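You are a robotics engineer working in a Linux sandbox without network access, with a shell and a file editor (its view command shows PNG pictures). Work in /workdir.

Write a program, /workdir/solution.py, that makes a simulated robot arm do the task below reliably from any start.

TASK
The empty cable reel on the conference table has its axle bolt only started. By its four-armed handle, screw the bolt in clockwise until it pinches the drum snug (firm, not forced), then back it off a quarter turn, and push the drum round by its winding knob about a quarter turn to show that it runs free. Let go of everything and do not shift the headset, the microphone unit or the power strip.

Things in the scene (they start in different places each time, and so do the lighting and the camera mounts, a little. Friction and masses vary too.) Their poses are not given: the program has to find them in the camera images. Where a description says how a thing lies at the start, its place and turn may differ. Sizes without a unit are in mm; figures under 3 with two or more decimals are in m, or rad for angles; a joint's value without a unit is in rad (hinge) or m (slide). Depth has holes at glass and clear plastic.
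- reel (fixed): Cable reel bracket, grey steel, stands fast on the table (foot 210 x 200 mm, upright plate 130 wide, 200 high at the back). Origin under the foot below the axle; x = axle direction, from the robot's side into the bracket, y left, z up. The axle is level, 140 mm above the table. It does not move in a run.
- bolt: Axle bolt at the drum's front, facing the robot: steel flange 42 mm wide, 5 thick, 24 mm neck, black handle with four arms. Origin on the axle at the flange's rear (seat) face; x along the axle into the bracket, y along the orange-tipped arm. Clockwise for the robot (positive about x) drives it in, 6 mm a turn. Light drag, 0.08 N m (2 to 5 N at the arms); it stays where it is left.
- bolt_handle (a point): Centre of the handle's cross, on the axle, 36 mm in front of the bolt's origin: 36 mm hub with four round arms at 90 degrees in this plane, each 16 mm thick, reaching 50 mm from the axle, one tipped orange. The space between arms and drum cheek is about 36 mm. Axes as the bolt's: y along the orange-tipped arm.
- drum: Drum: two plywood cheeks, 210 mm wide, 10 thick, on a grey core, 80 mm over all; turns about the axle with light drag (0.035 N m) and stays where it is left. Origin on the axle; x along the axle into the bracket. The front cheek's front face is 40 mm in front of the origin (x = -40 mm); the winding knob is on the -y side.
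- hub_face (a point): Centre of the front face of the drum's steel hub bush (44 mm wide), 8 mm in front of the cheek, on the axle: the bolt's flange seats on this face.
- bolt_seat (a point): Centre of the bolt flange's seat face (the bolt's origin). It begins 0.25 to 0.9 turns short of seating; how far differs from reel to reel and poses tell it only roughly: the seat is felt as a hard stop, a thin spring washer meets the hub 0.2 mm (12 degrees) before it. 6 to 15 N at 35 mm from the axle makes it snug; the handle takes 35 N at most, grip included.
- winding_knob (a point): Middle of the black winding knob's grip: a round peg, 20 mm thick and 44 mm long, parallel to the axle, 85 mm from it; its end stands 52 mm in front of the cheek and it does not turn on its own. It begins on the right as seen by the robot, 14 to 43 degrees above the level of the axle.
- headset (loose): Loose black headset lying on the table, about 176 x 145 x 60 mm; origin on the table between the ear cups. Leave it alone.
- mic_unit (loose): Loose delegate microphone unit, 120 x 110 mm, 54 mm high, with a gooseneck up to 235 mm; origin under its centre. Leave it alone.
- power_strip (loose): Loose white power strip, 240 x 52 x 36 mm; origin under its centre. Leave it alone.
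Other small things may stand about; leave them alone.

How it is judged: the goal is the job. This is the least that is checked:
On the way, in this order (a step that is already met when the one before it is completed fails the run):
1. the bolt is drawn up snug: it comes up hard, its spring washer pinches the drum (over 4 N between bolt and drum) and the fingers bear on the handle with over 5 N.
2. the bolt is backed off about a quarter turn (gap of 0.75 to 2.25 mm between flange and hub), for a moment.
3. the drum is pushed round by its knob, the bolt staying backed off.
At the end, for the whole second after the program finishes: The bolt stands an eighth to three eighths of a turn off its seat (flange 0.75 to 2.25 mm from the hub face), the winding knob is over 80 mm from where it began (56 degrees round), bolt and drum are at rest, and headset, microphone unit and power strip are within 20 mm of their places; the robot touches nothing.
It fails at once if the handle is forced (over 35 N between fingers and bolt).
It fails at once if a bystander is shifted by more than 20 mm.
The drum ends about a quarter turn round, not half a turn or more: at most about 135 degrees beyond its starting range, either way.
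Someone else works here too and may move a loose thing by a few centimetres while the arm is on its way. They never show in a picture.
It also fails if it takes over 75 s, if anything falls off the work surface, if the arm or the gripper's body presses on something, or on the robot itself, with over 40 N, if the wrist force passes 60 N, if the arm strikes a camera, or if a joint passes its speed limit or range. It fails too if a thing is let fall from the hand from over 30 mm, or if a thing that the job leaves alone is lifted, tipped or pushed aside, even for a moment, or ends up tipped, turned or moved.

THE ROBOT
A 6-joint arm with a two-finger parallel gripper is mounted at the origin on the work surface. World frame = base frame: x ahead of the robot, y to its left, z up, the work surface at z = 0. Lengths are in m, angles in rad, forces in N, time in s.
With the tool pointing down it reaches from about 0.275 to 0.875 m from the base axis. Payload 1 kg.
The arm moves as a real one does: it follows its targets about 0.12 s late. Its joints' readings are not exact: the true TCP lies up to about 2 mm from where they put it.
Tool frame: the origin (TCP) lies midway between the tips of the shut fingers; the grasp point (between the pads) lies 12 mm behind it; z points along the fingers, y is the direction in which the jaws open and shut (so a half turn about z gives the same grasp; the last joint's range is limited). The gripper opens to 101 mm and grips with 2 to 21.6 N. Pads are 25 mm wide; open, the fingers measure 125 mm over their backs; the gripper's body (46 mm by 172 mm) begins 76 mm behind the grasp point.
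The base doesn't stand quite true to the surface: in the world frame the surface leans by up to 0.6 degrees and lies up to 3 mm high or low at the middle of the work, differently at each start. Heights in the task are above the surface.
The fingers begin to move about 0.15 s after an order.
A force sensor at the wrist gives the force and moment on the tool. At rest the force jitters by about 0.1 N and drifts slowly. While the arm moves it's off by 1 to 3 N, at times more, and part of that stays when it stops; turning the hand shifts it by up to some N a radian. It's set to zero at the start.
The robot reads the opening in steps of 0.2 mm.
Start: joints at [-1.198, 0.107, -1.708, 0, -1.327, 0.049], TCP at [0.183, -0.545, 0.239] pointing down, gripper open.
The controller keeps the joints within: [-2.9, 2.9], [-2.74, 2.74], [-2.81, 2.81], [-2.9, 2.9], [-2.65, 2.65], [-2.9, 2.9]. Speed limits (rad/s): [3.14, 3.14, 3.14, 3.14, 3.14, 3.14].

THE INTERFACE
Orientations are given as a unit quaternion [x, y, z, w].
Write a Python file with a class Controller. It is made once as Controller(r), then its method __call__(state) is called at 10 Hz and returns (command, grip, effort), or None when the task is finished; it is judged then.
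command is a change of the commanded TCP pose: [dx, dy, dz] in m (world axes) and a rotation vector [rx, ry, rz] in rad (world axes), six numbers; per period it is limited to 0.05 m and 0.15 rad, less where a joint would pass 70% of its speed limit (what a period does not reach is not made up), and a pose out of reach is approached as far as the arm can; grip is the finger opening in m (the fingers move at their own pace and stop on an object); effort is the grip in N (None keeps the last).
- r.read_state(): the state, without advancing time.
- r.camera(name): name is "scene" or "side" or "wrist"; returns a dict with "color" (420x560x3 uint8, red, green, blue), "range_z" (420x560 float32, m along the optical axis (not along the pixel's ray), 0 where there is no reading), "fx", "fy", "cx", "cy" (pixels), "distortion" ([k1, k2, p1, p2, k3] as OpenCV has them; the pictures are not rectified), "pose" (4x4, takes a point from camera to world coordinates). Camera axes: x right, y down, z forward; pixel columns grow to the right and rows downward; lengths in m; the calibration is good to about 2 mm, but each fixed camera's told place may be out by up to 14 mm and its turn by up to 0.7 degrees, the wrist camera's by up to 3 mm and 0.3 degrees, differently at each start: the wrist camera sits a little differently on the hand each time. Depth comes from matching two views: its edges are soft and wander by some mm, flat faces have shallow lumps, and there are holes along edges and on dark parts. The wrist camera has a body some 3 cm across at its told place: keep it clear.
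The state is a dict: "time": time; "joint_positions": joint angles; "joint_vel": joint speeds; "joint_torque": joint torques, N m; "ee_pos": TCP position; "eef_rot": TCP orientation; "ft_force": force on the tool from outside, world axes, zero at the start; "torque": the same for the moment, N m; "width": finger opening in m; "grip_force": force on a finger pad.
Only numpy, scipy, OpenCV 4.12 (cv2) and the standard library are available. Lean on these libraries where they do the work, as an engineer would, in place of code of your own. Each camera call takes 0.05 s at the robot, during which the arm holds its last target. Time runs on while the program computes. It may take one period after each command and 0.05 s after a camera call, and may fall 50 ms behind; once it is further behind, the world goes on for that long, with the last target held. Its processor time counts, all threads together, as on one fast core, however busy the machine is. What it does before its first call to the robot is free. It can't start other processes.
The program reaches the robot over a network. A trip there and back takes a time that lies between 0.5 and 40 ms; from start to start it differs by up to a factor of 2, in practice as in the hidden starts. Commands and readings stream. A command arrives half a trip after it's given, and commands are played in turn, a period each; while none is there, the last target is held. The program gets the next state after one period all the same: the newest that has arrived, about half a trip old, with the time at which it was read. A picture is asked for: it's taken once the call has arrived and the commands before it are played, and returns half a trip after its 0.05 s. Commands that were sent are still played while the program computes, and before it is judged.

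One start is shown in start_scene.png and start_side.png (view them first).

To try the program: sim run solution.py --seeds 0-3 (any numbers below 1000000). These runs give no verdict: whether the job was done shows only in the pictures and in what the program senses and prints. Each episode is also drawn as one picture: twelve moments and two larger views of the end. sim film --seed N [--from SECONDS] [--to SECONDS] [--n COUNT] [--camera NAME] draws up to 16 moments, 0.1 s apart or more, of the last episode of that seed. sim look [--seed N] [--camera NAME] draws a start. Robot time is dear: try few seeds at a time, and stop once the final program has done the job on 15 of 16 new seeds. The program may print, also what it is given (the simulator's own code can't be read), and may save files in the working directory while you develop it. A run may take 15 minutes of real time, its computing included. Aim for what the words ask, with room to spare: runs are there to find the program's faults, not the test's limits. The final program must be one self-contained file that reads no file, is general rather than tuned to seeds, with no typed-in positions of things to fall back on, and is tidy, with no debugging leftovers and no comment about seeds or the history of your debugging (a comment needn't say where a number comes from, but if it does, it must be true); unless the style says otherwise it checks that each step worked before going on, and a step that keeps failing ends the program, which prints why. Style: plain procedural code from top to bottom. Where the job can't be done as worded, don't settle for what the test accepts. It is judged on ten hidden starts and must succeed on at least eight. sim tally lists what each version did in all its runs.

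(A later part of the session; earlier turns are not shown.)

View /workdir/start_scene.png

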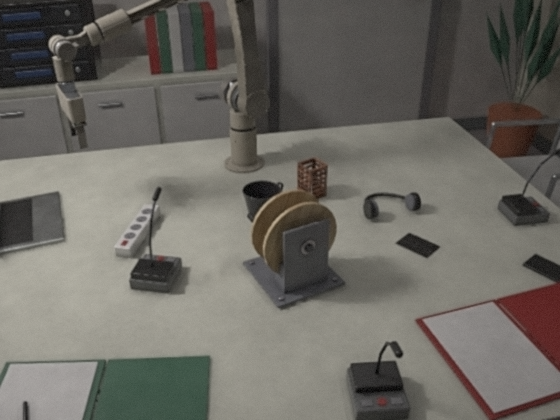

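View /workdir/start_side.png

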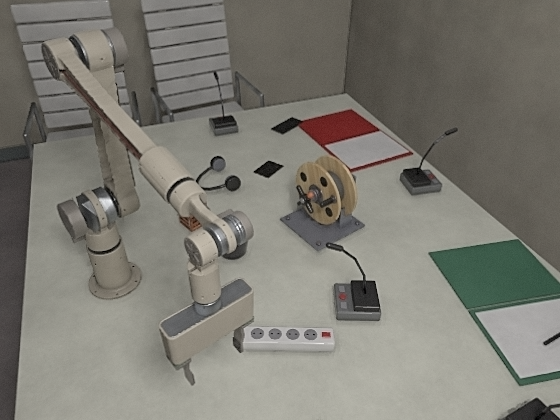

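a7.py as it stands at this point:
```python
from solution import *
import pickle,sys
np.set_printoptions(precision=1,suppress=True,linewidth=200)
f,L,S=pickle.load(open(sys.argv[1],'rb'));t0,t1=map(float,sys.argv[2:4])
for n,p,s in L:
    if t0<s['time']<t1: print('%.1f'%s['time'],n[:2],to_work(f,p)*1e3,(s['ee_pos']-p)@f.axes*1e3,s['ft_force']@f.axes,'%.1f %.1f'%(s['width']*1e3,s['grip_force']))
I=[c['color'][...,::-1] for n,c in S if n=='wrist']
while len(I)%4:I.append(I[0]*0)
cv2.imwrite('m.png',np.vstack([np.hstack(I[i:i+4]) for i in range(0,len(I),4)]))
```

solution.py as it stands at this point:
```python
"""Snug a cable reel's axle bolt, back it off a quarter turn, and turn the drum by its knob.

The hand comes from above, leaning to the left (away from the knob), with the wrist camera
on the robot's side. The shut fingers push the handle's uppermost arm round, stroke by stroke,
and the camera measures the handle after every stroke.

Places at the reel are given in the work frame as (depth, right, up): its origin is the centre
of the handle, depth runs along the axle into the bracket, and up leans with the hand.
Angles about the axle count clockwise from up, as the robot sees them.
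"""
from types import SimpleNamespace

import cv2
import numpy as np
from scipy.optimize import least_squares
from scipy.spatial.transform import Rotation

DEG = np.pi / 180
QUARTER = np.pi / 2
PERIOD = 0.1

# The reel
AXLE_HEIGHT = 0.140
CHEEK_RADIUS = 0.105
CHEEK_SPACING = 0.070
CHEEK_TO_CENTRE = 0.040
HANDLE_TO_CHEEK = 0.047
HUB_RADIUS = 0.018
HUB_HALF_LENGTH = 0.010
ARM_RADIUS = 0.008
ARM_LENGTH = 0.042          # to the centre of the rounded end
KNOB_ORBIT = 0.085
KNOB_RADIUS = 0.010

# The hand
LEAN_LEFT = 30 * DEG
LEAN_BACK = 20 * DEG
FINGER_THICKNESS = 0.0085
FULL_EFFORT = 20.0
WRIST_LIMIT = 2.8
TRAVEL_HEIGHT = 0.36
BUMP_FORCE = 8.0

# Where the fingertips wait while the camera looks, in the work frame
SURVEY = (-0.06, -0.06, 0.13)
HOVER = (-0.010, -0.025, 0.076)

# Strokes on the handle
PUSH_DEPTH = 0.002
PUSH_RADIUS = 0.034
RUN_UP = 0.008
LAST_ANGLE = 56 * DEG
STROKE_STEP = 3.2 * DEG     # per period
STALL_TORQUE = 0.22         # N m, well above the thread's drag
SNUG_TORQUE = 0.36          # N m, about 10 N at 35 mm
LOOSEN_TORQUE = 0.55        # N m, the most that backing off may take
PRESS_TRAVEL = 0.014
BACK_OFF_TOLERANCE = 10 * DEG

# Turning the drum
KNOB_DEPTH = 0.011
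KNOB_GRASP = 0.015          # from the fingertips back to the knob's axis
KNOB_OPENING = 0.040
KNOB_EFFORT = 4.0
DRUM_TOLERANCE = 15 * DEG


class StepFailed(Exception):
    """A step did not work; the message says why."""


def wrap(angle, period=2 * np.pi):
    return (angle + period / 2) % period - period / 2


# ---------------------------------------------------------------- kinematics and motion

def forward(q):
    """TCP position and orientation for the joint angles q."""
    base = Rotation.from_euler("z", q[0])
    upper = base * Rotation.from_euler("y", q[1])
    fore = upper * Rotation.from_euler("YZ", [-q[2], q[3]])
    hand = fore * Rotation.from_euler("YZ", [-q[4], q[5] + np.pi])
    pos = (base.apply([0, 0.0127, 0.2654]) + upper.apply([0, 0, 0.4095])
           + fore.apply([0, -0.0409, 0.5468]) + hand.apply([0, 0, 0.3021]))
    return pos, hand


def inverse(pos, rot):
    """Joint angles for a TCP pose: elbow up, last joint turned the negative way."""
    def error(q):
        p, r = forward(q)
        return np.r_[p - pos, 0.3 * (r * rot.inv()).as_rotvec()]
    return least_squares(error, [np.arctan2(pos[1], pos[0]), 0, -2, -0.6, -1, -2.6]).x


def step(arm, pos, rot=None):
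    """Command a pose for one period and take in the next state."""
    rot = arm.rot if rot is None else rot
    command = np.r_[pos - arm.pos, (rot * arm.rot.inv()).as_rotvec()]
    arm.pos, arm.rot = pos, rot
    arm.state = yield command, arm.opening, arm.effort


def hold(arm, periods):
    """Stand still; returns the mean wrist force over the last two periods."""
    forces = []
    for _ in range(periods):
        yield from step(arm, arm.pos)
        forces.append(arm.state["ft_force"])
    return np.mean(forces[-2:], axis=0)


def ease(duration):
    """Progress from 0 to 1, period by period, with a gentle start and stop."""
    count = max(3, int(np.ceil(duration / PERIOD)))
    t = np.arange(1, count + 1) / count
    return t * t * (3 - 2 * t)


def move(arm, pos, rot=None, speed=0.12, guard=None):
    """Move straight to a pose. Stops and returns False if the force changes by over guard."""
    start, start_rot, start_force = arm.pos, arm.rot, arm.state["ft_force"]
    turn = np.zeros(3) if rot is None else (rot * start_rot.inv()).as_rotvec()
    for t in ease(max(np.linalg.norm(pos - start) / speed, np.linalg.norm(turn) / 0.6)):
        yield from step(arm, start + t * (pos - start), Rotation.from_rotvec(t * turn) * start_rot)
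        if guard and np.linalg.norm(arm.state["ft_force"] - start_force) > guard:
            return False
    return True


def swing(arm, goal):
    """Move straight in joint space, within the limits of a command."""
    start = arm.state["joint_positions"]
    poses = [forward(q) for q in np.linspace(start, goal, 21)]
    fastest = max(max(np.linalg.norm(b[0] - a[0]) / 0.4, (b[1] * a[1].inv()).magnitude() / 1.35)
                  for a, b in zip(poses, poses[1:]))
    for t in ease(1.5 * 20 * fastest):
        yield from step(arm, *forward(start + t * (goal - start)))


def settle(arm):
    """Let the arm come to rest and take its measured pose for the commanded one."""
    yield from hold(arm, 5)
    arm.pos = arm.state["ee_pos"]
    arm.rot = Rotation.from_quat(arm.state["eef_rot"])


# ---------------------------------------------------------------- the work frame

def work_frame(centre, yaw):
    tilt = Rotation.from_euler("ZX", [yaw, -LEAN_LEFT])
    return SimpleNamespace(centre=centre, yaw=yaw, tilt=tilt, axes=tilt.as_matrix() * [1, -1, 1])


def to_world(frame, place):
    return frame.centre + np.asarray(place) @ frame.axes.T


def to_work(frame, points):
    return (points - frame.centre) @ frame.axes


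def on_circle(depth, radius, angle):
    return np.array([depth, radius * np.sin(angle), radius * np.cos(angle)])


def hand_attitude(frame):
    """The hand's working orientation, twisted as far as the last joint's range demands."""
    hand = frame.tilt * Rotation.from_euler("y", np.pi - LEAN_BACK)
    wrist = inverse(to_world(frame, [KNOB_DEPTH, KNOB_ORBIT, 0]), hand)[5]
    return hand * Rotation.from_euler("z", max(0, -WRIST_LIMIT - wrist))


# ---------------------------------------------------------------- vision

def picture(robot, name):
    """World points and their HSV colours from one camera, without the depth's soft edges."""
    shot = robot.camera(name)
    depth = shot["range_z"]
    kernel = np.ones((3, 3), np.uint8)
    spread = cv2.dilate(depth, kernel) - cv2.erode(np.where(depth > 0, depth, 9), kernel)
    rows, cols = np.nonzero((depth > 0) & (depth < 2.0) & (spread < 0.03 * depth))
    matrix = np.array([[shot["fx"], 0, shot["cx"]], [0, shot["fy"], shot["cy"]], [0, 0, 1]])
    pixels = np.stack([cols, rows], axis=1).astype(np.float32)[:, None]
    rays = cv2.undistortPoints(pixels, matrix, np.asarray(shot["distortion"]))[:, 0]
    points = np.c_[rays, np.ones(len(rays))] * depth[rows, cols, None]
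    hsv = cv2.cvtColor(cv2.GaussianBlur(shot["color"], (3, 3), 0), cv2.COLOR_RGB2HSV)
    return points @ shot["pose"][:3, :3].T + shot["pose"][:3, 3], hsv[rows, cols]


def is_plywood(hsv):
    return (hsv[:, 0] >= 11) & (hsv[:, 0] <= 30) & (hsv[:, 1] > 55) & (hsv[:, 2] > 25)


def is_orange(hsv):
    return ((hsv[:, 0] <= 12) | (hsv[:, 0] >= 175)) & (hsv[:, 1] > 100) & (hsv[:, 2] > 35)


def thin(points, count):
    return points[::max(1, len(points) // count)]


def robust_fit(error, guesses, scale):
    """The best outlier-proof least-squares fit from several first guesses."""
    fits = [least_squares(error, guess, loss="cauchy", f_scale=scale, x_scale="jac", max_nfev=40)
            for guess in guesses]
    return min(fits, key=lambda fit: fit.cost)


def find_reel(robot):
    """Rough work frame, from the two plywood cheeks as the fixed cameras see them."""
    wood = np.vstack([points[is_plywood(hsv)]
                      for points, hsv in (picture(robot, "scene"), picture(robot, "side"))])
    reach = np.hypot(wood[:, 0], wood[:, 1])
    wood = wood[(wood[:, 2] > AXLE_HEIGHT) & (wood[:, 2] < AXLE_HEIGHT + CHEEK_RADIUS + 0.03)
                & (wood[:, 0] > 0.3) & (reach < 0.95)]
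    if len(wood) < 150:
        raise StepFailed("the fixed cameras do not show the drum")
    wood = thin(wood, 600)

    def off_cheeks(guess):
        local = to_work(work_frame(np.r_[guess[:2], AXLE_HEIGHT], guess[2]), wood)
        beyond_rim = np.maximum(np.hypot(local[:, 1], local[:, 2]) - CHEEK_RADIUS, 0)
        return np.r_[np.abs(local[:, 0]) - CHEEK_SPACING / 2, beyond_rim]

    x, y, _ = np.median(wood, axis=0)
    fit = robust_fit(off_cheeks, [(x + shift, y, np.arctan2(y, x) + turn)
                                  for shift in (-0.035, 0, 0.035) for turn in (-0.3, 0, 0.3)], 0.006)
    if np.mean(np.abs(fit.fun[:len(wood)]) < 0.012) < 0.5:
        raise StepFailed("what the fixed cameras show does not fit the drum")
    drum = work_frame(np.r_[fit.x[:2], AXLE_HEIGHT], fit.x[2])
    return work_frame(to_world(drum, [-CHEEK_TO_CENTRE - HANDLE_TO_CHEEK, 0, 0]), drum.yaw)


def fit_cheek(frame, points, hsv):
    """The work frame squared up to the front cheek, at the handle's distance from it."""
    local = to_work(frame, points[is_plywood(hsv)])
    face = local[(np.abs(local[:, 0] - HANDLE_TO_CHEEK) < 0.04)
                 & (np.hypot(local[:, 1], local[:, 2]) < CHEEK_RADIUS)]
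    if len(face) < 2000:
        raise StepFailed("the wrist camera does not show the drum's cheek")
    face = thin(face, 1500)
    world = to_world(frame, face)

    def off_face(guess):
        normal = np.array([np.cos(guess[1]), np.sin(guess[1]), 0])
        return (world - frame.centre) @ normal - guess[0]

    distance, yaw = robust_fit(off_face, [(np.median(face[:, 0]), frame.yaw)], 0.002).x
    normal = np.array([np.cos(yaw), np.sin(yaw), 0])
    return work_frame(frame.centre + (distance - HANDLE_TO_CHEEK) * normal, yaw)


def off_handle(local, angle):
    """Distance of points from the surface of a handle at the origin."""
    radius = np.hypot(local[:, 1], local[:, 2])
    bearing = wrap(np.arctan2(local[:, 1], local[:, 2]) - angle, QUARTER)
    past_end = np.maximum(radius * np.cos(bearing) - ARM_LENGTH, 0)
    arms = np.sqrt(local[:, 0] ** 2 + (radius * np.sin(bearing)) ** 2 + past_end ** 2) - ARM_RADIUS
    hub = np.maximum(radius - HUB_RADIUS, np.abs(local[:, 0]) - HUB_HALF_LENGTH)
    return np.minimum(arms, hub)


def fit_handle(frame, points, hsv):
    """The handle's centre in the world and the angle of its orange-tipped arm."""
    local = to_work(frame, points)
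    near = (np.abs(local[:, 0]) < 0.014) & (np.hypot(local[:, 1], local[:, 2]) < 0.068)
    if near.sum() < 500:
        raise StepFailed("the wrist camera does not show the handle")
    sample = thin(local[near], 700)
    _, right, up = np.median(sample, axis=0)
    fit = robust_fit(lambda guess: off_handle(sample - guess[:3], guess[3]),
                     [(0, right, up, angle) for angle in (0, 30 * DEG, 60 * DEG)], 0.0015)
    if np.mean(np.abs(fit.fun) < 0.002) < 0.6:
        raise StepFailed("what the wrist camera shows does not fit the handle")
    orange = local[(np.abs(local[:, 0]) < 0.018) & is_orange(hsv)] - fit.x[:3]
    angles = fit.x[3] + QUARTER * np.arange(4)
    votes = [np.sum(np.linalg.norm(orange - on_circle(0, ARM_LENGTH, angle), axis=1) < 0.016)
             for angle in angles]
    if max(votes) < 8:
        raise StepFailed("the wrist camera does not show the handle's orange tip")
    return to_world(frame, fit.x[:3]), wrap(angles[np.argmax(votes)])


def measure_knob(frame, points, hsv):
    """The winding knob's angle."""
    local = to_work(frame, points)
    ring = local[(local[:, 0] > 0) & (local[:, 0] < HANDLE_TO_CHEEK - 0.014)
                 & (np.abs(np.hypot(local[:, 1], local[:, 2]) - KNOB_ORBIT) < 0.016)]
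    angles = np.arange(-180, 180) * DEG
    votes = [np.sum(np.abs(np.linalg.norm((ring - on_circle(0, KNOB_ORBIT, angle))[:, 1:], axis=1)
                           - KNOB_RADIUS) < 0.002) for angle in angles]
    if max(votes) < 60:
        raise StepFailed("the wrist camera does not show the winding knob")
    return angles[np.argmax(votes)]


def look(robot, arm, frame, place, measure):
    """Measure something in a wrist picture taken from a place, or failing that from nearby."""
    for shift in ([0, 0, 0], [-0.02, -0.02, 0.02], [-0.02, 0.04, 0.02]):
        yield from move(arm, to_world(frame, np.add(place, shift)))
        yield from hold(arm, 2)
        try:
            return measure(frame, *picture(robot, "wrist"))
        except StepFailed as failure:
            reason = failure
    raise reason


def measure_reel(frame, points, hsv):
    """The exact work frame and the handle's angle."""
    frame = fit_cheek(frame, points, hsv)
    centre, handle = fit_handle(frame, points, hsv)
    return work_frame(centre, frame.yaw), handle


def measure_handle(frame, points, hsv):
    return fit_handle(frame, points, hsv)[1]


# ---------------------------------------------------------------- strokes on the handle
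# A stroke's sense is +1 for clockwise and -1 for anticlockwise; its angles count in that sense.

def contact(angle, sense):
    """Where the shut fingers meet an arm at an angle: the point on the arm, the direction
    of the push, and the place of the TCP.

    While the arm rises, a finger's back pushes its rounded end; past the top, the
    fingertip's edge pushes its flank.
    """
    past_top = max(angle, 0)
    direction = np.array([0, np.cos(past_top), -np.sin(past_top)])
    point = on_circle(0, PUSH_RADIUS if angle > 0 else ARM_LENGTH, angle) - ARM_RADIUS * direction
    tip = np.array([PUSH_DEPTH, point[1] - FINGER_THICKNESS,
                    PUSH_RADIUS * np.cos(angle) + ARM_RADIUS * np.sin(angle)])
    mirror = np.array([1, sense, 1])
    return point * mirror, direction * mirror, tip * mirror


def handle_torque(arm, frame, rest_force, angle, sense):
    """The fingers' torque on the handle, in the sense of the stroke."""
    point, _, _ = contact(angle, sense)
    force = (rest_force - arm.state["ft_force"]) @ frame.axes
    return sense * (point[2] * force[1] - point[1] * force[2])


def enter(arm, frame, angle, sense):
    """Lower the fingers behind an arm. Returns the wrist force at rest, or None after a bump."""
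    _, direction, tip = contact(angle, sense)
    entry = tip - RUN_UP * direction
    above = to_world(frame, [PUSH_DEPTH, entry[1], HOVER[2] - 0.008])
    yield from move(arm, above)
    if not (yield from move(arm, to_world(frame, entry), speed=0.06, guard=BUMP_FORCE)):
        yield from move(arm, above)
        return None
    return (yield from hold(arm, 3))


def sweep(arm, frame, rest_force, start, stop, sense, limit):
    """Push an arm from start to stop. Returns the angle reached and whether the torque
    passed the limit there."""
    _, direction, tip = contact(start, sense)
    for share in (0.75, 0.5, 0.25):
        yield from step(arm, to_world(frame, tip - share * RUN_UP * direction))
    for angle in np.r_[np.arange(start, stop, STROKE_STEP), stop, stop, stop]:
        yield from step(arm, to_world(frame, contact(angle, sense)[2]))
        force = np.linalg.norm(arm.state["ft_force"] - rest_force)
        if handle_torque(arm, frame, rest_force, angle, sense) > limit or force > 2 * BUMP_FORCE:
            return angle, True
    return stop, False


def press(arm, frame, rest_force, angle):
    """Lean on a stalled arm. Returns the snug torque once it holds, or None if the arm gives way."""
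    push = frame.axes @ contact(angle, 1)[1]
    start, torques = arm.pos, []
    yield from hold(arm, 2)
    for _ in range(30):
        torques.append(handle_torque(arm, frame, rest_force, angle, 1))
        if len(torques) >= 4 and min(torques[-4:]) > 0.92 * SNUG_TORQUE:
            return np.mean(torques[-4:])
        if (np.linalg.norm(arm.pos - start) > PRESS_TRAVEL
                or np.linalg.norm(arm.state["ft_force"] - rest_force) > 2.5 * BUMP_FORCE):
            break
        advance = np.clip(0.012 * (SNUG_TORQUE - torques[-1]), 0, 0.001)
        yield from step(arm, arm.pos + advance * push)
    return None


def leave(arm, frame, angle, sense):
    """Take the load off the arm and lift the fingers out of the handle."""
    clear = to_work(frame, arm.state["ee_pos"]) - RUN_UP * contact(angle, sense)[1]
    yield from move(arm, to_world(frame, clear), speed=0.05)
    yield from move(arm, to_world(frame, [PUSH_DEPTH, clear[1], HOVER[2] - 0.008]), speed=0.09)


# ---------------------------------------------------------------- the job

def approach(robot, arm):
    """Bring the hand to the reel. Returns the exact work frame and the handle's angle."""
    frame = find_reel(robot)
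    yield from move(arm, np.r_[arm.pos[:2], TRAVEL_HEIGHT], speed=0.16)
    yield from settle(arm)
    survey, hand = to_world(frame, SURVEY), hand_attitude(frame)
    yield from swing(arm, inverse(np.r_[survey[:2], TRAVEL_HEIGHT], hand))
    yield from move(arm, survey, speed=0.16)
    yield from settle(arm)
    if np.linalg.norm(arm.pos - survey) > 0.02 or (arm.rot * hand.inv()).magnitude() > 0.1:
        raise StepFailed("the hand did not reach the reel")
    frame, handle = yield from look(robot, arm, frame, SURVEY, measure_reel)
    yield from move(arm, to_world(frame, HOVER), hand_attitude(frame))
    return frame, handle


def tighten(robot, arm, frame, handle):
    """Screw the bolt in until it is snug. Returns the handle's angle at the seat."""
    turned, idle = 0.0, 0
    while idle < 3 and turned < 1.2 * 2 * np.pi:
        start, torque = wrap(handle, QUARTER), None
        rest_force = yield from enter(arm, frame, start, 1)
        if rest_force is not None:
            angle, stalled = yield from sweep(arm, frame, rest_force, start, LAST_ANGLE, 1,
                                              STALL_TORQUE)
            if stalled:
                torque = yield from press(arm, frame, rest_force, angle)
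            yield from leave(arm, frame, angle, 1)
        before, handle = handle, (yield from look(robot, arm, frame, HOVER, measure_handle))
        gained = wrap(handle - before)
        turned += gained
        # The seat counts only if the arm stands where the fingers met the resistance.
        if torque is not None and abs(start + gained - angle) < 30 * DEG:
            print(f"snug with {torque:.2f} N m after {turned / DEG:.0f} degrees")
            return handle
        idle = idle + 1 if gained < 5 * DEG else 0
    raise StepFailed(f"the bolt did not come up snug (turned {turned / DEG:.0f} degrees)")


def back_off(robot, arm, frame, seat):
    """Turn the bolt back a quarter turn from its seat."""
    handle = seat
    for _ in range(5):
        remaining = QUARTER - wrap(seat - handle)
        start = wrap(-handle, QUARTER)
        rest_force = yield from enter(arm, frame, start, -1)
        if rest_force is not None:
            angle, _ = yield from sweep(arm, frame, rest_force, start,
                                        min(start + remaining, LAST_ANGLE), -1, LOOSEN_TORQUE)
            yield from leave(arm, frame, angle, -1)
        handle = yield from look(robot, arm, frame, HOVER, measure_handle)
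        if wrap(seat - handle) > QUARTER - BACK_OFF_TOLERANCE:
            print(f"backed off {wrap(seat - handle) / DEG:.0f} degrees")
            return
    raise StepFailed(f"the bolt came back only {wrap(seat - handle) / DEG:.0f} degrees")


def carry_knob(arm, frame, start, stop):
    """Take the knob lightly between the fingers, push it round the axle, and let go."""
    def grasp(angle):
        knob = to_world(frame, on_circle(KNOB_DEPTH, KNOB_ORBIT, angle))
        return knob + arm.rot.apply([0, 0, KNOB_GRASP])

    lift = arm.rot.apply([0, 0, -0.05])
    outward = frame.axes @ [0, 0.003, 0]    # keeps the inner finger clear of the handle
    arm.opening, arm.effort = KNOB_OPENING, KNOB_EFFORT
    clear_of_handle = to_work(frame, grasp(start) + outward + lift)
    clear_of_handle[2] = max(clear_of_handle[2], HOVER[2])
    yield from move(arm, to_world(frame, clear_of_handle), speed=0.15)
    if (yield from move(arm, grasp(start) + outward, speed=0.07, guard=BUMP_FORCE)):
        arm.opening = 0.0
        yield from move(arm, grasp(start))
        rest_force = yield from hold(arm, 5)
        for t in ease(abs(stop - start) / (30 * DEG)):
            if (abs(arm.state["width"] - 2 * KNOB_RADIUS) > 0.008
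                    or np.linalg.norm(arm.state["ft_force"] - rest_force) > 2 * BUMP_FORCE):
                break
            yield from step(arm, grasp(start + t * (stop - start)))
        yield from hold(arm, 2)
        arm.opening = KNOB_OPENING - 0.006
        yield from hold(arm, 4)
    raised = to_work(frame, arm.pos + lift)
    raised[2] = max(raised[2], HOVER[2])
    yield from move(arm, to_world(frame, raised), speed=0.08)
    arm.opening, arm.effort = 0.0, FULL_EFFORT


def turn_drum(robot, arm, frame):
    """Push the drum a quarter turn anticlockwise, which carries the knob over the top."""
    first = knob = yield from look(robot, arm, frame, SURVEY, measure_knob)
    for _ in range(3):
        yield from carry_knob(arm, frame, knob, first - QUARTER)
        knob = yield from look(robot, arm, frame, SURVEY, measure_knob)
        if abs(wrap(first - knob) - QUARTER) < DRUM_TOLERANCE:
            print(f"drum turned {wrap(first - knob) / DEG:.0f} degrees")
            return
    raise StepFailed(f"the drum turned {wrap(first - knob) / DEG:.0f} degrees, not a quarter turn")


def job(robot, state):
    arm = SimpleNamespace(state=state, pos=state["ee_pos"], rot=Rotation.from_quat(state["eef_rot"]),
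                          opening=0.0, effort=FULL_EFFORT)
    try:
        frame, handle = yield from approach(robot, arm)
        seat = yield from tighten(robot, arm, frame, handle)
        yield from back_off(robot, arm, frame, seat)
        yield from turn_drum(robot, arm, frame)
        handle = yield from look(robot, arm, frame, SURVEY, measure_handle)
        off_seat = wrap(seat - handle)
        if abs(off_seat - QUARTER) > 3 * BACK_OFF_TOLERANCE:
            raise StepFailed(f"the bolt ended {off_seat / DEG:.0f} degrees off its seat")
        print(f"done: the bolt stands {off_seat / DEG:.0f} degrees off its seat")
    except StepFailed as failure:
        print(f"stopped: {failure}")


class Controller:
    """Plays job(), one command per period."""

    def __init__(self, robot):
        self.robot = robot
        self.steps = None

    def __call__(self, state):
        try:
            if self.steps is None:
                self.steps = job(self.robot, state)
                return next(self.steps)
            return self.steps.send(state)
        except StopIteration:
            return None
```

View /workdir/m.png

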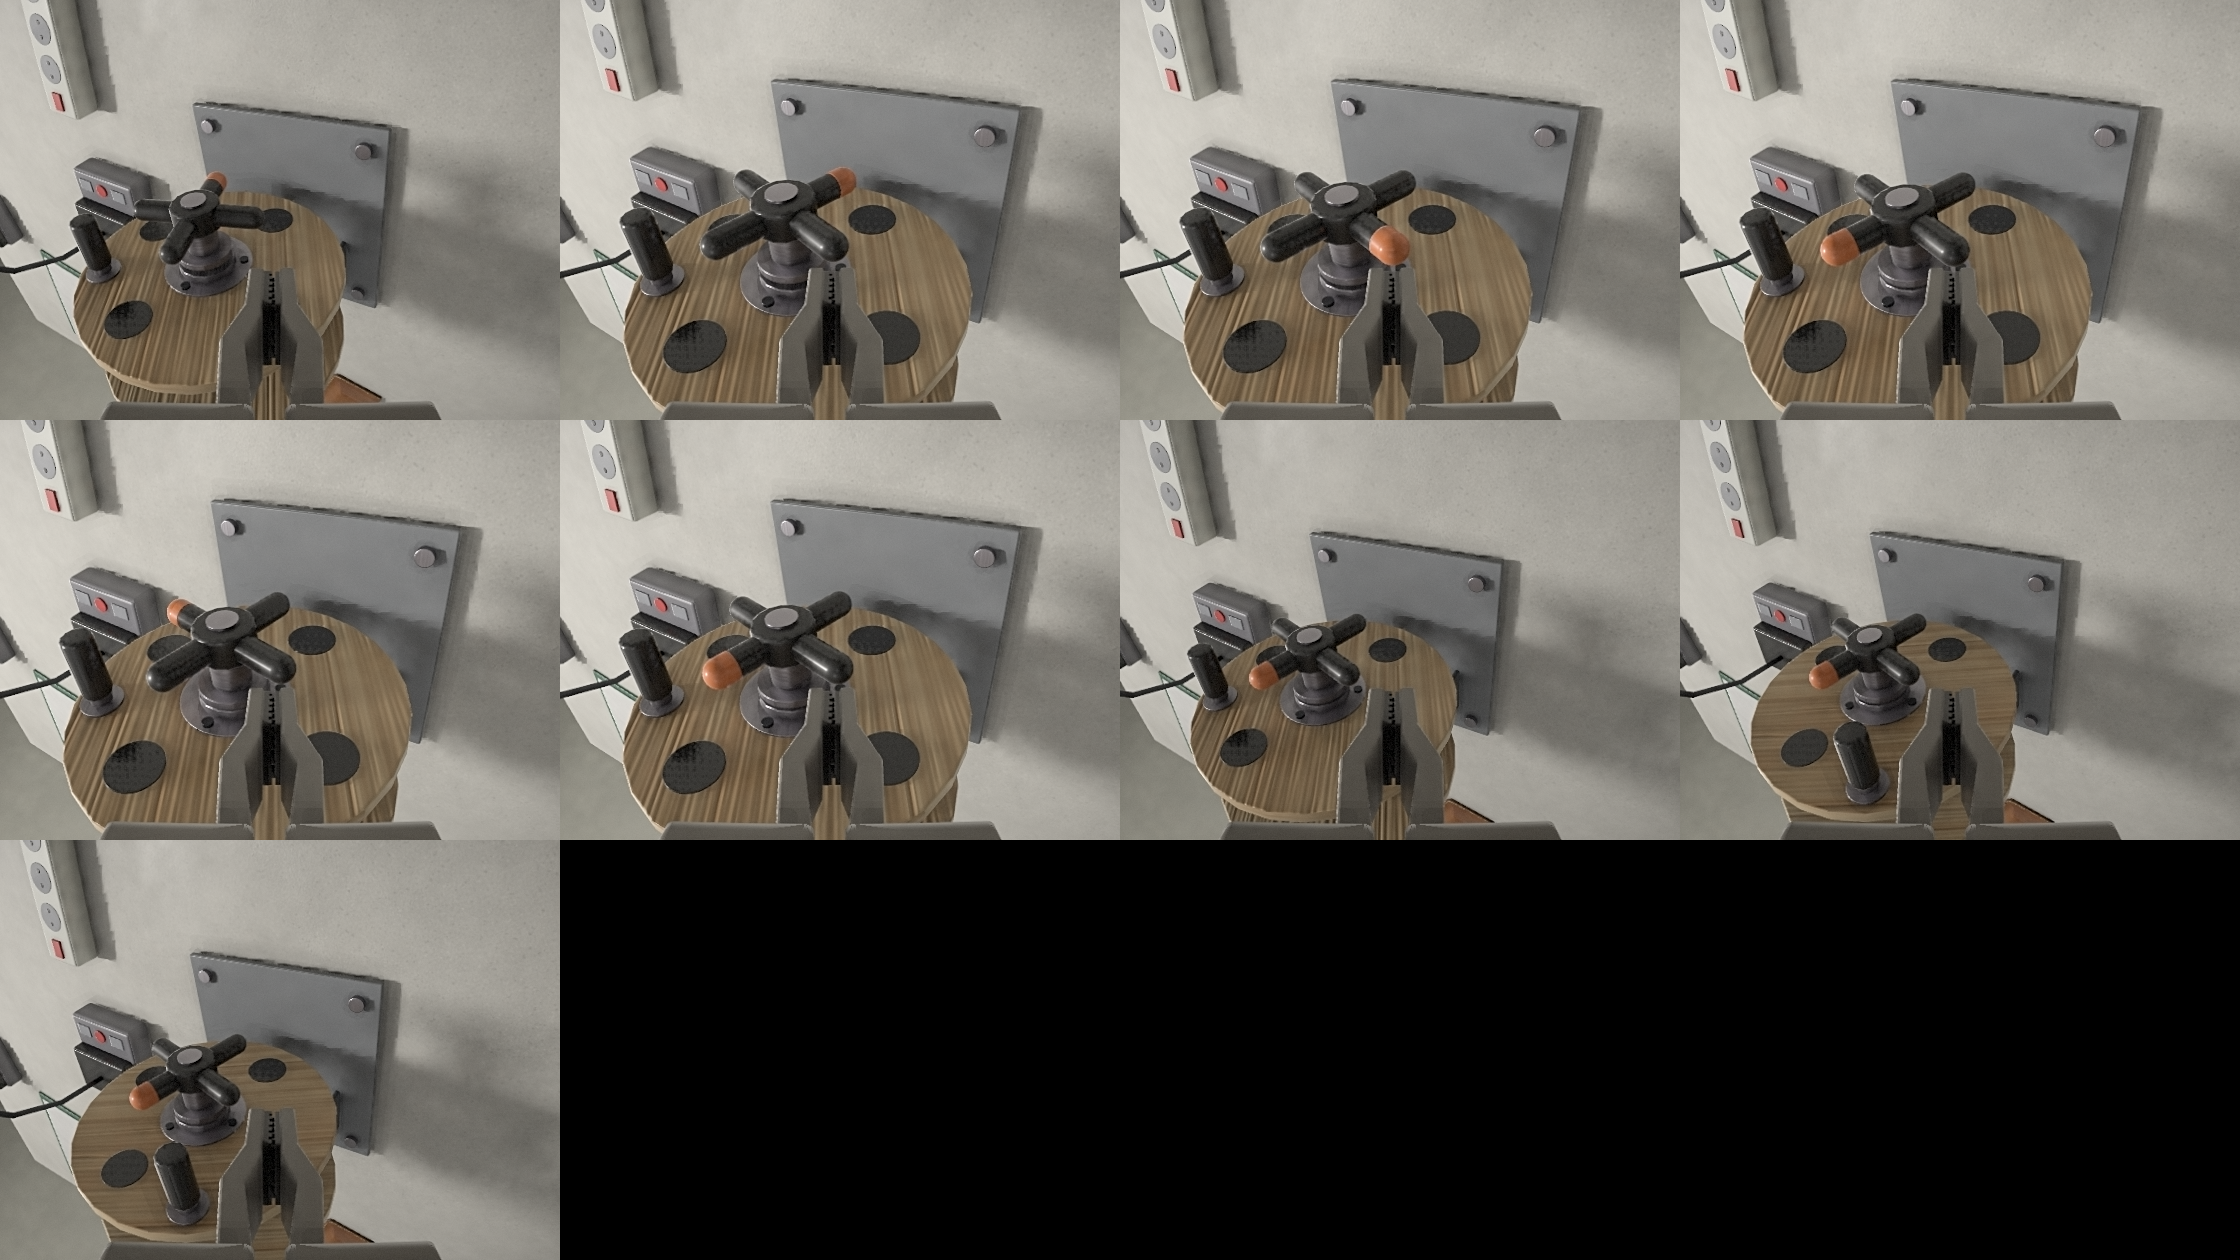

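```bash
cd /workdir; python3 - <<'E'
s=open('solution.py').read()
def rep(a,b):
    global s
    assert s.count(a)==1,a
    s=s.replace(a,b)
rep('''    While the arm rises, a finger's back pushes its rounded end; past the top, the
    fingertip's edge pushes its flank.
    """
    past_top = max(angle, 0)
    direction = np.array([0, np.cos(past_top), -np.sin(past_top)])
    point = on_circle(0, PUSH_RADIUS if angle > 0 else ARM_LENGTH, angle) - ARM_RADIUS * direction
    tip = np.array([PUSH_DEPTH, point[1] - FINGER_THICKNESS,
                    PUSH_RADIUS * np.cos(angle) + ARM_RADIUS * np.sin(angle)])
''','''    While the arm rises, its rounded end rolls along a finger's back; past the top, the
    fingertip's edge pushes its flank.
    """
    if angle < 0:
        direction = np.array([0, 1, 0])
        point = on_circle(0, ARM_LENGTH, angle) - ARM_RADIUS * direction
        overlap = ARM_LENGTH - PUSH_RADIUS - ARM_RADIUS * angle
    else:
        direction = on_circle(0, 1, angle + QUARTER)
        point = on_circle(0, PUSH_RADIUS, angle) - ARM_RADIUS * direction
        overlap = 0
    tip = point + [PUSH_DEPTH, -FINGER_THICKNESS, -overlap]
''')
rep('''KNOB_GRASP = 0.015          # from the fingertips back to the knob's axis
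''','''KNOB_GRASP = 0.021          # from the fingertips back to the knob's axis, at first
KNOB_ROLL = 0.012           # how far the knob may roll along the pads
''')
rep('''        return knob + arm.rot.apply([0, 0, KNOB_GRASP])
''','''        rolled = min(KNOB_RADIUS * (start - angle), KNOB_ROLL)
        return knob + arm.rot.apply([0, 0, KNOB_GRASP - rolled])
''')
rep('def measure_knob(frame, points, hsv):','def measure_knob(frame, points, _hsv):')
open('solution.py','w').write(s)
E
cat solution.py dbg_tail.py > dbg.py; sim run dbg.py --seeds 1,2,4,5
cat > a8.py <<'E'
from solution import *
import pickle,glob,os,sys
np.set_printoptions(precision=1,suppress=True,linewidth=200)
class Rb:
    def __init__(s,c):s.c=c
    def camera(s,n):return s.c
for fn in sorted(glob.glob('d/r_*'),key=os.path.getmtime)[-int(sys.argv[1]):]:
    f,L,S=pickle.load(open(fn,'rb'));o={}
    F0=[s for n,p,s in L if n[:2]==['hold','look']][0]['ft_force']
    for n,p,s in L:
        k='/'.join(n[:2]) if n[0] in('sweep',) else n[1] if n[0] in('move','hold') else n[0]
        if n[:2]==['move','carry_knob']:k='kmove'
        o[k]=max(o.get(k,0),round(float(np.linalg.norm(s['ft_force']-F0)),1))
    print(fn,o,'w',max(s['width'] for n,p,s in L if n[0]=='carry_knob').__round__(4),'swing z',min(s['ee_pos'][2] for n,p,s in L if n[0]=='swing').round(3))
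    V=[];inl=[]
    for n,c in S[2:]:
        P,H=picture(Rb(c),n);l=to_work(f,P);ce,a=fit_handle(f,P,H);l=l-to_work(f,ce)
        m=np.linalg.norm(l-on_circle(0,.044,a),axis=1)<.011
        V.append((int(is_orange(H[m]).sum()),int(m.sum())))
        near=(abs(l[:,0])<.014)&(np.hypot(l[:,1],l[:,2])<.068);inl.append((abs(off_handle(l[near],a))<.002).mean()*100)
    w=(abs(l[:,0]-.046)<.004)&(np.hypot(l[:,1],l[:,2])<.1)
    print('   orange',np.median(H[m],0),V,'inl',min(inl).round(),'wood',np.median(H[w],0),is_plywood(H[w]).mean().round(2))
E
python3 a8.py 6
```

```text
seed 1: ran (47.13 s)
  peaks (forces smoothed over 0.04 s; joint_speed as a share of its limit): {'wrist_N': 11.33, 'joint_speed': 0.23}
  printed:
     t8.7 handle -116.8 [-1.5  2.3 -0.1]
    reel [0.574 0.171 0.141] 15.2 coarse err [-9.8  2.3 -0.1]
     t15.5 handle -33.3 [1.8 0.2 0.5]
     t21.8 handle 55.2 [3.3 0.2 0.5]
     t28.5 handle 133.1 [4.6 0.1 0.4]
    snug with 0.35 N m after 250 degrees
     t35.2 handle 47.7 [3.2 0.2 0.5]
    backed off 85 degrees
     t36.1 knob 101
     t45.2 knob 13
    drum turned 88 degrees
     t45.8 handle 47.8 [2.9 0.1 0.2]
    done: the bolt stands 85 degrees off its seat
    qmin [-1.2  -0.05 -2.04 -0.77 -1.56 -2.66] qmax [ 0.86  0.18 -1.51  0.   -0.84  0.05]
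    d/r_0.574_0.171.pkl
seed 2: ran (47.23 s)
  peaks (forces smoothed over 0.04 s; joint_speed as a share of its limit): {'wrist_N': 11.98, 'joint_speed': 0.25}
  printed:
     t8.1 handle 5.6 [-0.3 -0.9 -2. ]
    reel [ 0.457 -0.11   0.138] -14.5 coarse err [ 1.9 -0.8 -2. ]
     t13.8 handle 54.6 [1.4 0.7 0.6]
     t20.1 handle 144.1 [3.  0.6 0.5]
     t25.6 handle -170.4 [3.7 0.8 0.4]
    snug with 0.39 N m after 184 degrees
     t31.0 handle 123.6 [2.7 0.7 0.5]
     t35.8 handle 97.1 [2.2 0.7 0.5]
    backed off 93 degrees
     t36.7 knob 83
     t45.3 knob -8
    drum turned 91 degrees
     t45.9 handle 97.1 [ 1.6  0.4 -0. ]
    done: the bolt stands 93 degrees off its seat
    qmin [-1.2  -0.38 -2.33 -0.74 -1.55 -2.63] qmax [ 0.52  0.11 -1.53  0.   -0.93  0.05]
    d/r_0.457_-0.110.pkl
seed 4: ran (44.11 s, 0.05 s of it while the program computed)
  peaks (forces smoothed over 0.04 s; joint_speed as a share of its limit): {'wrist_N': 10.63, 'joint_speed': 0.24}
  printed:
     t8.1 handle -57.7 [-0.4 -1.   0.7]
    reel [0.618 0.022 0.14 ] -14.7 coarse err [ 2.5 -1.   0.7]
     t12.9 handle -30.9 [ 0.5 -0.1  0.3]
     t19.1 handle 58.6 [1.9 0.1 0.3]
     t25.6 handle 124.2 [3.1 0.1 0.4]
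    snug with 0.34 N m after 182 degrees
     t32.2 handle 30.6 [1.6 0.1 0.5]
    backed off 94 degrees
     t33.1 knob 100
     t42.1 knob 10
    drum turned 90 degrees
     t42.7 handle 30.7 [1.3 0.1 0. ]
    done: the bolt stands 94 degrees off its seat
    qmin [-1.2   0.07 -1.94 -0.73 -1.56 -2.44] qmax [ 0.57  0.35 -1.52  0.   -1.03  0.05]
    d/r_0.618_0.022.pkl
seed 5: ran (51.69 s)
  peaks (forces smoothed over 0.04 s; joint_speed as a share of its limit): {'wrist_N': 11.7, 'joint_speed': 0.23}
  printed:
     t8.3 handle 177.0 [-2.2 -9.2  2.6]
    reel [0.479 0.066 0.138] -7.9 coarse err [-9.6 -9.3  2.7]
     t14.1 handle -123.9 [ 1.6 -0.2  0.5]
     t20.4 handle -34.3 [ 3.1 -0.2  0.5]
     t26.8 handle 54.1 [ 4.5 -0.2  0.5]
     t33.6 handle 126.2 [ 5.7 -0.   0.4]
    snug with 0.35 N m after 309 degrees
     t40.1 handle 35.7 [ 4.1 -0.   0.4]
    backed off 91 degrees
     t41.1 knob 90
     t49.8 knob -1
    drum turned 91 degrees
     t50.3 handle 35.5 [ 3.4 -0.4  0.2]
    done: the bolt stands 91 degrees off its seat
    qmin [-1.2  -0.22 -2.26 -0.72 -1.6  -2.39] qmax [ 0.82  0.12 -1.5   0.   -1.06  0.05]
    d/r_0.479_0.066.pkl
seed 1 drawn, picture: /workdir/pics/film_18_1.png
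seed 2 drawn, picture: /workdir/pics/film_18_2.png
seed 4 drawn, picture: /workdir/pics/film_18_4.png
seed 5 drawn, picture: /workdir/pics/film_18_5.png
4 run
d/r_0.632_0.018.pkl {'approach': 4.9, 'settle': 4.1, 'swing': 5.6, 'look': 2.0, 'enter': 1.6, 'sweep/tighten': 7.0, 'leave': 11.1, 'press': 11.2, 'sweep/back_off': 6.8, 'kmove': 1.6, 'carry_knob': 11.0} w 0.02 swing z 0.353
   orange [ 11. 138. 130.] [(200, 203), (94, 95), (156, 156), (125, 144), (45, 50), (45, 53), (48, 53)] inl 97.0 wood [17. 87. 93.] 0.8
d/r_0.478_-0.097.pkl {'approach': 2.6, 'settle': 0.9, 'swing': 2.8, 'look': 2.3, 'enter': 1.9, 'sweep/tighten': 7.0, 'leave': 11.3, 'press': 11.7, 'sweep/back_off': 9.0, 'kmove': 1.8, 'carry_knob': 11.2} w 0.0242 swing z 0.361
   orange [ 10. 161. 113.] [(52, 59), (209, 210), (772, 815), (645, 657), (79, 106), (659, 677), (343, 350), (337, 343), (337, 344)] inl 95.0 wood [ 17.  89. 106.] 0.79
d/r_0.618_0.022.pkl {'approach': 3.0, 'settle': 2.4, 'swing': 4.2, 'look': 2.0, 'enter': 1.4, 'sweep/tighten': 6.4, 'leave': 10.7, 'press': 10.6, 'sweep/back_off': 5.5, 'kmove': 1.7, 'carry_knob': 5.5} w 0.0198 swing z 0.351
   orange [  9. 149. 109.] [(377, 377), (789, 816), (659, 669), (154, 166), (805, 822), (390, 394), (385, 385), (393, 395)] inl 95.0 wood [17. 85. 98.] 0.8
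d/r_0.574_0.171.pkl {'approach': 3.4, 'settle': 2.9, 'swing': 5.1, 'look': 1.9, 'enter': 1.7, 'sweep/tighten': 8.0, 'leave': 10.8, 'press': 11.0, 'sweep/back_off': 4.4, 'kmove': 2.0, 'carry_knob': 10.6} w 0.0198 swing z 0.352
   orange [ 10. 155. 162.] [(181, 182), (844, 844), (656, 656), (131, 132), (711, 711), (389, 398), (372, 384), (385, 390)] inl 97.0 wood [ 19.  81. 141.] 0.82
d/r_0.457_-0.110.pkl {'approach': 2.9, 'settle': 1.5, 'swing': 3.2, 'look': 2.2, 'enter': 1.9, 'sweep/tighten': 9.5, 'leave': 12.0, 'press': 12.4, 'sweep/back_off': 4.0, 'kmove': 2.1, 'carry_knob': 7.2} w 0.0198 swing z 0.359
   orange [ 11. 149. 136.] [(447, 455), (670, 682), (64, 72), (57, 58), (125, 162), (323, 329), (161, 164), (164, 170), (154, 162)] inl 97.0 wood [ 18.  74. 109.] 0.81
d/r_0.479_0.066.pkl {'approach': 2.4, 'settle': 1.8, 'swing': 3.7, 'look': 1.7, 'enter': 2.0, 'sweep/tighten': 7.2, 'leave': 11.5, 'press': 11.6, 'sweep/back_off': 4.3, 'kmove': 2.2, 'carry_knob': 7.2} w 0.0198 swing z 0.355
   orange [  9. 155. 121.] [(18, 20), (219, 219), (695, 699), (633, 642), (128, 142), (751, 758), (370, 373), (356, 359), (355, 357)] inl 96.0 wood [ 18.  79. 137.] 0.79
```

```bash
cd /workdir; python3 a7.py d/r_0.574_0.171.pkl 38.6 43.8;  python3 a7.py d/r_0.479_0.066.pkl 44.3 48.3
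```

```text
38.7 ['move', 'carry_knob'] [ 15.8  86.4 -20.3] [-1.9 -0.2  8.8] [-2.2 -1.1  0.8] 40.0 0.0
38.8 ['move', 'carry_knob'] [ 16.8  86.4 -26.7] [-1.7 -0.2  7.4] [-1.6 -0.6  0.8] 40.0 0.0
38.9 ['move', 'carry_knob'] [ 17.5  86.4 -31.7] [-1.5 -0.2  5.6] [-2.6 -1.9 -0.4] 40.0 0.0
39.0 ['move', 'carry_knob'] [ 18.   86.4 -34.8] [-1.2 -0.2  3.5] [-2.5 -1.8  0.7] 40.0 0.0
39.1 ['move', 'carry_knob'] [ 18.2  86.4 -36. ] [-0.9 -0.2  1.1] [-2.  -1.6  1. ] 40.0 0.0
39.2 ['move', 'carry_knob'] [ 18.2  85.7 -36. ] [-0.6  0.5 -0.4] [-2.5 -1.5  0.6] 40.0 0.0
39.3 ['move', 'carry_knob'] [ 18.2  84.2 -36. ] [-0.3  1.7 -0.5] [-2.3 -1.4  0.9] 37.6 0.0
39.4 ['move', 'carry_knob'] [ 18.2  83.4 -36. ] [-0.2  1.6 -0.6] [-2.5 -1.8  0.8] 25.7 0.0
39.5 ['hold', 'carry_knob'] [ 18.2  83.4 -36. ] [-0.1 -1.3 -0.8] [-3.3 -4.9  0.9] 19.8 4.0
39.6 ['hold', 'carry_knob'] [ 18.2  83.4 -36. ] [-0.2 -1.2 -0.6] [-2.  -3.1  0.9] 19.8 4.0
39.7 ['hold', 'carry_knob'] [ 18.2  83.4 -36. ] [-0.2 -1.3 -0.6] [-1.3 -3.3  1. ] 19.8 4.0
39.8 ['hold', 'carry_knob'] [ 18.2  83.4 -36. ] [-0.2 -1.2 -0.6] [-1.4 -3.9  1. ] 19.8 4.0
39.9 ['hold', 'carry_knob'] [ 18.2  83.4 -36. ] [-0.2 -1.2 -0.5] [-1.5 -3.9  0.7] 19.8 4.0
40.0 ['carry_knob', 'turn_drum'] [ 18.2  83.5 -35.5] [-0.2 -1.3 -1. ] [-1.2 -4.3  0.8] 19.8 4.0
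40.1 ['carry_knob', 'turn_drum'] [ 18.1  83.7 -34.1] [-0.1 -1.5 -2.3] [-0.9 -4.2  0.7] 19.8 4.0
40.2 ['carry_knob', 'turn_drum'] [ 18.   84.1 -31.9] [-0.  -1.7 -4. ] [ 0.6 -5.4 -0.1] 19.8 4.0
40.3 ['carry_knob', 'turn_drum'] [ 17.9  84.4 -28.8] [ 0.  -1.7 -4.9] [ 1.1 -5.4 -0.2] 19.8 4.0
40.4 ['carry_knob', 'turn_drum'] [ 17.8  84.8 -25.1] [ 0.2 -1.5 -5.4] [ 1.1 -5.3 -0. ] 19.8 4.0
40.5 ['carry_knob', 'turn_drum'] [ 17.6  85.  -20.6] [ 0.4 -1.4 -6. ] [ 1.7 -6.  -0.6] 19.8 4.0
40.6 ['carry_knob', 'turn_drum'] [ 17.4  85.  -15.6] [ 0.6 -1.3 -6.7] [ 2.2 -6.3 -1.1] 19.8 4.0
40.7 ['carry_knob', 'turn_drum'] [ 17.2  84.7 -10.1] [ 0.8 -1.2 -7.4] [ 2.  -6.3 -1.6] 19.8 4.0
40.8 ['carry_knob', 'turn_drum'] [17.  84.1 -4.1] [ 1.  -1.2 -8. ] [ 3.1 -6.8 -1.2] 19.6 4.0
40.9 ['carry_knob', 'turn_drum'] [16.8 83.   2.2] [ 1.2 -1.3 -8.7] [ 3.6 -7.7 -1.3] 19.4 4.0
41.0 ['carry_knob', 'turn_drum'] [16.5 81.5  8.8] [ 1.4 -1.6 -9.3] [ 5.  -8.1 -2.1] 19.4 4.1
41.1 ['carry_knob', 'turn_drum'] [16.3 79.5 15.5] [  1.1  -1.8 -10.2] [ 4.5 -8.6 -2.7] 19.1 4.1
41.2 ['carry_knob', 'turn_drum'] [16.  77.  22.2] [ -0.3  -1.4 -11.8] [ 4.4 -8.3 -4.4] 19.1 4.1
41.3 ['carry_knob', 'turn_drum'] [15.8 74.  28.8] [ -1.4  -1.  -13.1] [ 4.3 -8.5 -4.4] 19.4 4.1
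41.4 ['carry_knob', 'turn_drum'] [15.5 70.5 35.2] [ -2.5  -0.3 -14.2] [ 2.7 -8.2 -4.8] 19.4 4.1
41.5 ['carry_knob', 'turn_drum'] [15.2 66.5 41.3] [ -3.7   0.5 -15. ] [ 2.9 -7.3 -6.1] 19.6 4.0
41.6 ['carry_knob', 'turn_drum'] [15.  62.2 47. ] [ -4.6   1.4 -15.6] [ 2.2 -7.  -6.4] 19.6 4.0
41.7 ['carry_knob', 'turn_drum'] [14.7 57.6 52.3] [ -5.4   2.6 -15.6] [ 0.5 -7.8 -6.4] 19.8 4.0
41.8 ['carry_knob', 'turn_drum'] [14.4 52.8 57.1] [ -5.8   4.1 -14.2] [-1.5 -6.8 -7. ] 19.8 4.0
41.9 ['carry_knob', 'turn_drum'] [14.2 47.9 61.4] [ -5.2   5.4 -12. ] [-2.5 -6.3 -7.1] 19.8 4.0
42.0 ['carry_knob', 'turn_drum'] [14.1 43.1 64.8] [-4.   6.6 -8.6] [-3.5 -5.7 -6.2] 19.8 4.0
42.1 ['carry_knob', 'turn_drum'] [14.1 38.3 67.4] [-2.7  7.4 -5.4] [-4.8 -4.1 -5.7] 19.8 4.0
42.2 ['carry_knob', 'turn_drum'] [14.1 33.8 69.5] [-2.1  7.5 -3.7] [-5.3 -3.1 -5. ] 19.8 4.0
42.3 ['carry_knob', 'turn_drum'] [14.1 29.6 71.2] [-1.5  7.5 -2.3] [-5.5 -1.9 -3.8] 19.8 4.0
42.4 ['carry_knob', 'turn_drum'] [14.1 25.8 72.5] [-0.9  7.2 -1.1] [-7.4 -1.3 -2.5] 19.8 4.0
42.5 ['carry_knob', 'turn_drum'] [14.1 22.5 73.5] [-0.3  6.5  0.1] [-7.2 -0.3 -1.9] 19.8 4.0
42.6 ['carry_knob', 'turn_drum'] [14.1 19.9 74.2] [0.2 5.9 1. ] [-7.1 -1.  -1.1] 19.8 4.0
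42.7 ['carry_knob', 'turn_drum'] [14.1 17.9 74.6] [0.6 5.  1.6] [-6.8 -0.7 -0.8] 19.8 4.0
42.8 ['carry_knob', 'turn_drum'] [14.1 16.6 74.9] [0.9 4.1 2.2] [-7.1 -0.2 -0.6] 19.8 4.0
42.9 ['carry_knob', 'turn_drum'] [14.1 16.2 75. ] [1.1 2.9 2.6] [-7.1 -0.7  0.1] 19.8 4.0
43.0 ['hold', 'carry_knob'] [14.1 16.2 75. ] [1.2 2.3 2.8] [-7.1  0.1  0.4] 19.8 4.0
43.1 ['hold', 'carry_knob'] [14.1 16.2 75. ] [1.3 2.  2.9] [-7.5 -0.2  1. ] 19.8 4.0
43.2 ['hold', 'carry_knob'] [14.1 16.2 75. ] [1.3 2.  2.9] [-7.3 -0.2  1. ] 19.8 4.0
43.3 ['hold', 'carry_knob'] [14.1 16.2 75. ] [4.8 0.4 4.1] [-0.4 -2.8  0.3] 22.2 0.0
43.4 ['hold', 'carry_knob'] [14.1 16.2 75. ] [4.8 0.9 6.1] [-3.9 -0.4  0.7] 31.7 0.0
43.5 ['hold', 'carry_knob'] [14.1 16.2 75. ] [ 3.3 -0.3  3.4] [-1.9 -1.4  0.7] 33.7 0.0
43.6 ['move', 'carry_knob'] [13.1 16.2 77.6] [ 2.8  0.  -0.5] [-2.  -1.   0.3] 33.9 0.0
43.7 ['move', 'carry_knob'] [10.7 16.2 84.3] [ 3.1 -0.7 -7.1] [-2.3 -1.1 -0. ] 34.1 0.0
44.4 ['hold', 'carry_knob'] [ 18.2  85.  -19.7] [-0.5  1.3 -1.2] [ 1.1  2.1 -0.5] 19.4 4.0
44.5 ['hold', 'carry_knob'] [ 18.2  85.  -19.7] [-0.6  1.3 -1.2] [ 1.3  2.2 -0.6] 19.4 4.0
44.6 ['hold', 'carry_knob'] [ 18.2  85.  -19.7] [-0.5  1.3 -1.1] [ 1.5  2.9 -0.7] 19.4 4.0
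44.7 ['carry_knob', 'turn_drum'] [ 18.2  85.  -19.3] [-0.5  1.2 -1.5] [ 1.3  3.4 -0.5] 19.4 4.0
44.8 ['carry_knob', 'turn_drum'] [ 18.1  85.  -17.8] [-0.5  1.2 -2.5] [ 1.5  4.2 -0.9] 19.4 4.0
44.9 ['carry_knob', 'turn_drum'] [ 18.   84.9 -15.6] [-0.5  1.3 -3.9] [ 1.8  4.4 -0.9] 19.4 4.0
45.0 ['carry_knob', 'turn_drum'] [ 17.9  84.8 -12.5] [-0.3  1.3 -4.7] [ 1.2  4.4 -0.9] 19.4 4.0
45.1 ['carry_knob', 'turn_drum'] [17.8 84.4 -8.8] [-0.2  1.4 -5.2] [ 0.9  5.1 -0.6] 19.6 4.0
45.2 ['carry_knob', 'turn_drum'] [17.6 83.9 -4.4] [-0.   1.6 -5.7] [ 1.3  5.7 -0.3] 19.6 4.0
45.3 ['carry_knob', 'turn_drum'] [17.4 83.   0.6] [ 0.1  1.8 -6.1] [ 0.9  5.6 -0.4] 19.8 4.0
45.4 ['carry_knob', 'turn_drum'] [17.2 81.8  6. ] [ 0.3  2.1 -6.4] [1.8 6.2 0.8] 19.8 4.0
45.5 ['carry_knob', 'turn_drum'] [17.  80.2 11.7] [ 0.5  2.4 -6.7] [1.7 5.9 1.2] 19.8 4.0
45.6 ['carry_knob', 'turn_drum'] [16.8 78.  17.8] [ 0.7  2.8 -6.9] [1.2 5.6 0.9] 19.8 4.0
45.7 ['carry_knob', 'turn_drum'] [16.5 75.4 23.9] [ 0.9  3.1 -6.8] [1.7 6.6 1.2] 19.8 4.0
45.8 ['carry_knob', 'turn_drum'] [16.3 72.3 30.1] [ 1.2  3.3 -6.5] [2.1 5.7 1.5] 19.8 4.0
45.9 ['carry_knob', 'turn_drum'] [16.  68.7 36.2] [ 1.4  3.8 -6.5] [3.5 5.  2.5] 19.8 4.0
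46.0 ['carry_knob', 'turn_drum'] [15.8 64.6 42.1] [ 1.6  4.1 -6.3] [3.1 4.2 2.2] 19.8 4.0
46.1 ['carry_knob', 'turn_drum'] [15.5 60.1 47.8] [ 1.8  4.4 -6.1] [3.8 3.4 2.2] 19.8 4.0
46.2 ['carry_knob', 'turn_drum'] [15.2 55.2 53. ] [ 1.8  4.6 -5.9] [5.2 2.6 1.8] 19.8 4.0
46.3 ['carry_knob', 'turn_drum'] [15.  50.  57.8] [ 1.3  4.7 -6. ] [5.6 2.7 1.2] 19.8 4.0
46.4 ['carry_knob', 'turn_drum'] [14.7 44.6 62.2] [ 0.7  4.8 -6.2] [5.4 2.2 0.7] 19.8 4.0
46.5 ['carry_knob', 'turn_drum'] [14.4 39.2 66. ] [ 0.2  4.7 -6.3] [6.  0.6 0.5] 19.8 4.0
46.6 ['carry_knob', 'turn_drum'] [14.2 33.7 69.2] [-0.3  4.8 -6.4] [6.  0.6 0. ] 19.8 4.0
46.7 ['carry_knob', 'turn_drum'] [14.1 28.3 71.7] [-0.8  4.6 -6. ] [ 5.6  0.4 -0.9] 19.8 4.0
46.8 ['carry_knob', 'turn_drum'] [14.1 23.1 73.3] [-1.3  4.9 -5.5] [ 6.  -0.  -1.2] 19.8 4.0
46.9 ['carry_knob', 'turn_drum'] [14.1 18.3 74.6] [-1.7  5.1 -4.9] [ 5.2  0.4 -2.2] 19.8 4.0
47.0 ['carry_knob', 'turn_drum'] [14.1 13.8 75.4] [-1.7  5.1 -4.2] [ 4.4 -0.1 -2.5] 19.8 4.0
47.1 ['carry_knob', 'turn_drum'] [14.1  9.9 76. ] [-1.8  4.8 -3.4] [ 3.5  0.5 -2.5] 19.8 4.0
47.2 ['carry_knob', 'turn_drum'] [14.1  6.5 76.3] [-1.7  4.4 -2.8] [ 3.1  0.1 -2.4] 19.8 4.0
47.3 ['carry_knob', 'turn_drum'] [14.1  3.7 76.5] [-1.8  3.7 -2.2] [ 1.7 -0.1 -2. ] 19.8 4.0
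47.4 ['carry_knob', 'turn_drum'] [14.1  1.7 76.5] [-1.8  3.  -1.8] [ 1.6  0.2 -1.9] 19.8 4.0
47.5 ['carry_knob', 'turn_drum'] [14.1  0.4 76.5] [-1.8  2.  -1.5] [ 1.   0.4 -0.8] 19.8 4.0
47.6 ['carry_knob', 'turn_drum'] [14.1  0.  76.5] [-1.8  1.  -1.3] [-0.4  0.7 -0.7] 19.8 4.0
47.7 ['hold', 'carry_knob'] [14.1  0.  76.5] [-1.8  0.4 -1.3] [-1.2  0.9 -0.5] 19.8 4.0
47.8 ['hold', 'carry_knob'] [14.1  0.  76.5] [-1.7  0.3 -1.2] [-1.8  0.9 -0.2] 19.8 4.0
47.9 ['hold', 'carry_knob'] [14.1  0.  76.5] [-1.7  0.2 -1.3] [-2.5  0.8  0.1] 19.8 4.0
48.0 ['hold', 'carry_knob'] [14.1  0.  76.5] [ 0.8 -1.3 -0.3] [ 1.9 -0.8 -0.3] 22.2 0.0
48.1 ['hold', 'carry_knob'] [14.1  0.  76.5] [ 1.6 -0.9  1.9] [ 0.9 -0.1  0.6] 31.7 0.0
48.2 ['hold', 'carry_knob'] [14.1  0.  76.5] [ 1.  -1.1  0.9] [ 0.4 -0.9 -0.4] 33.7 0.0
48.3 ['move', 'carry_knob'] [13.1  0.  79.1] [ 2.2 -0.5 -1.1] [ 1.  -0.3 -0. ] 33.9 0.0
```

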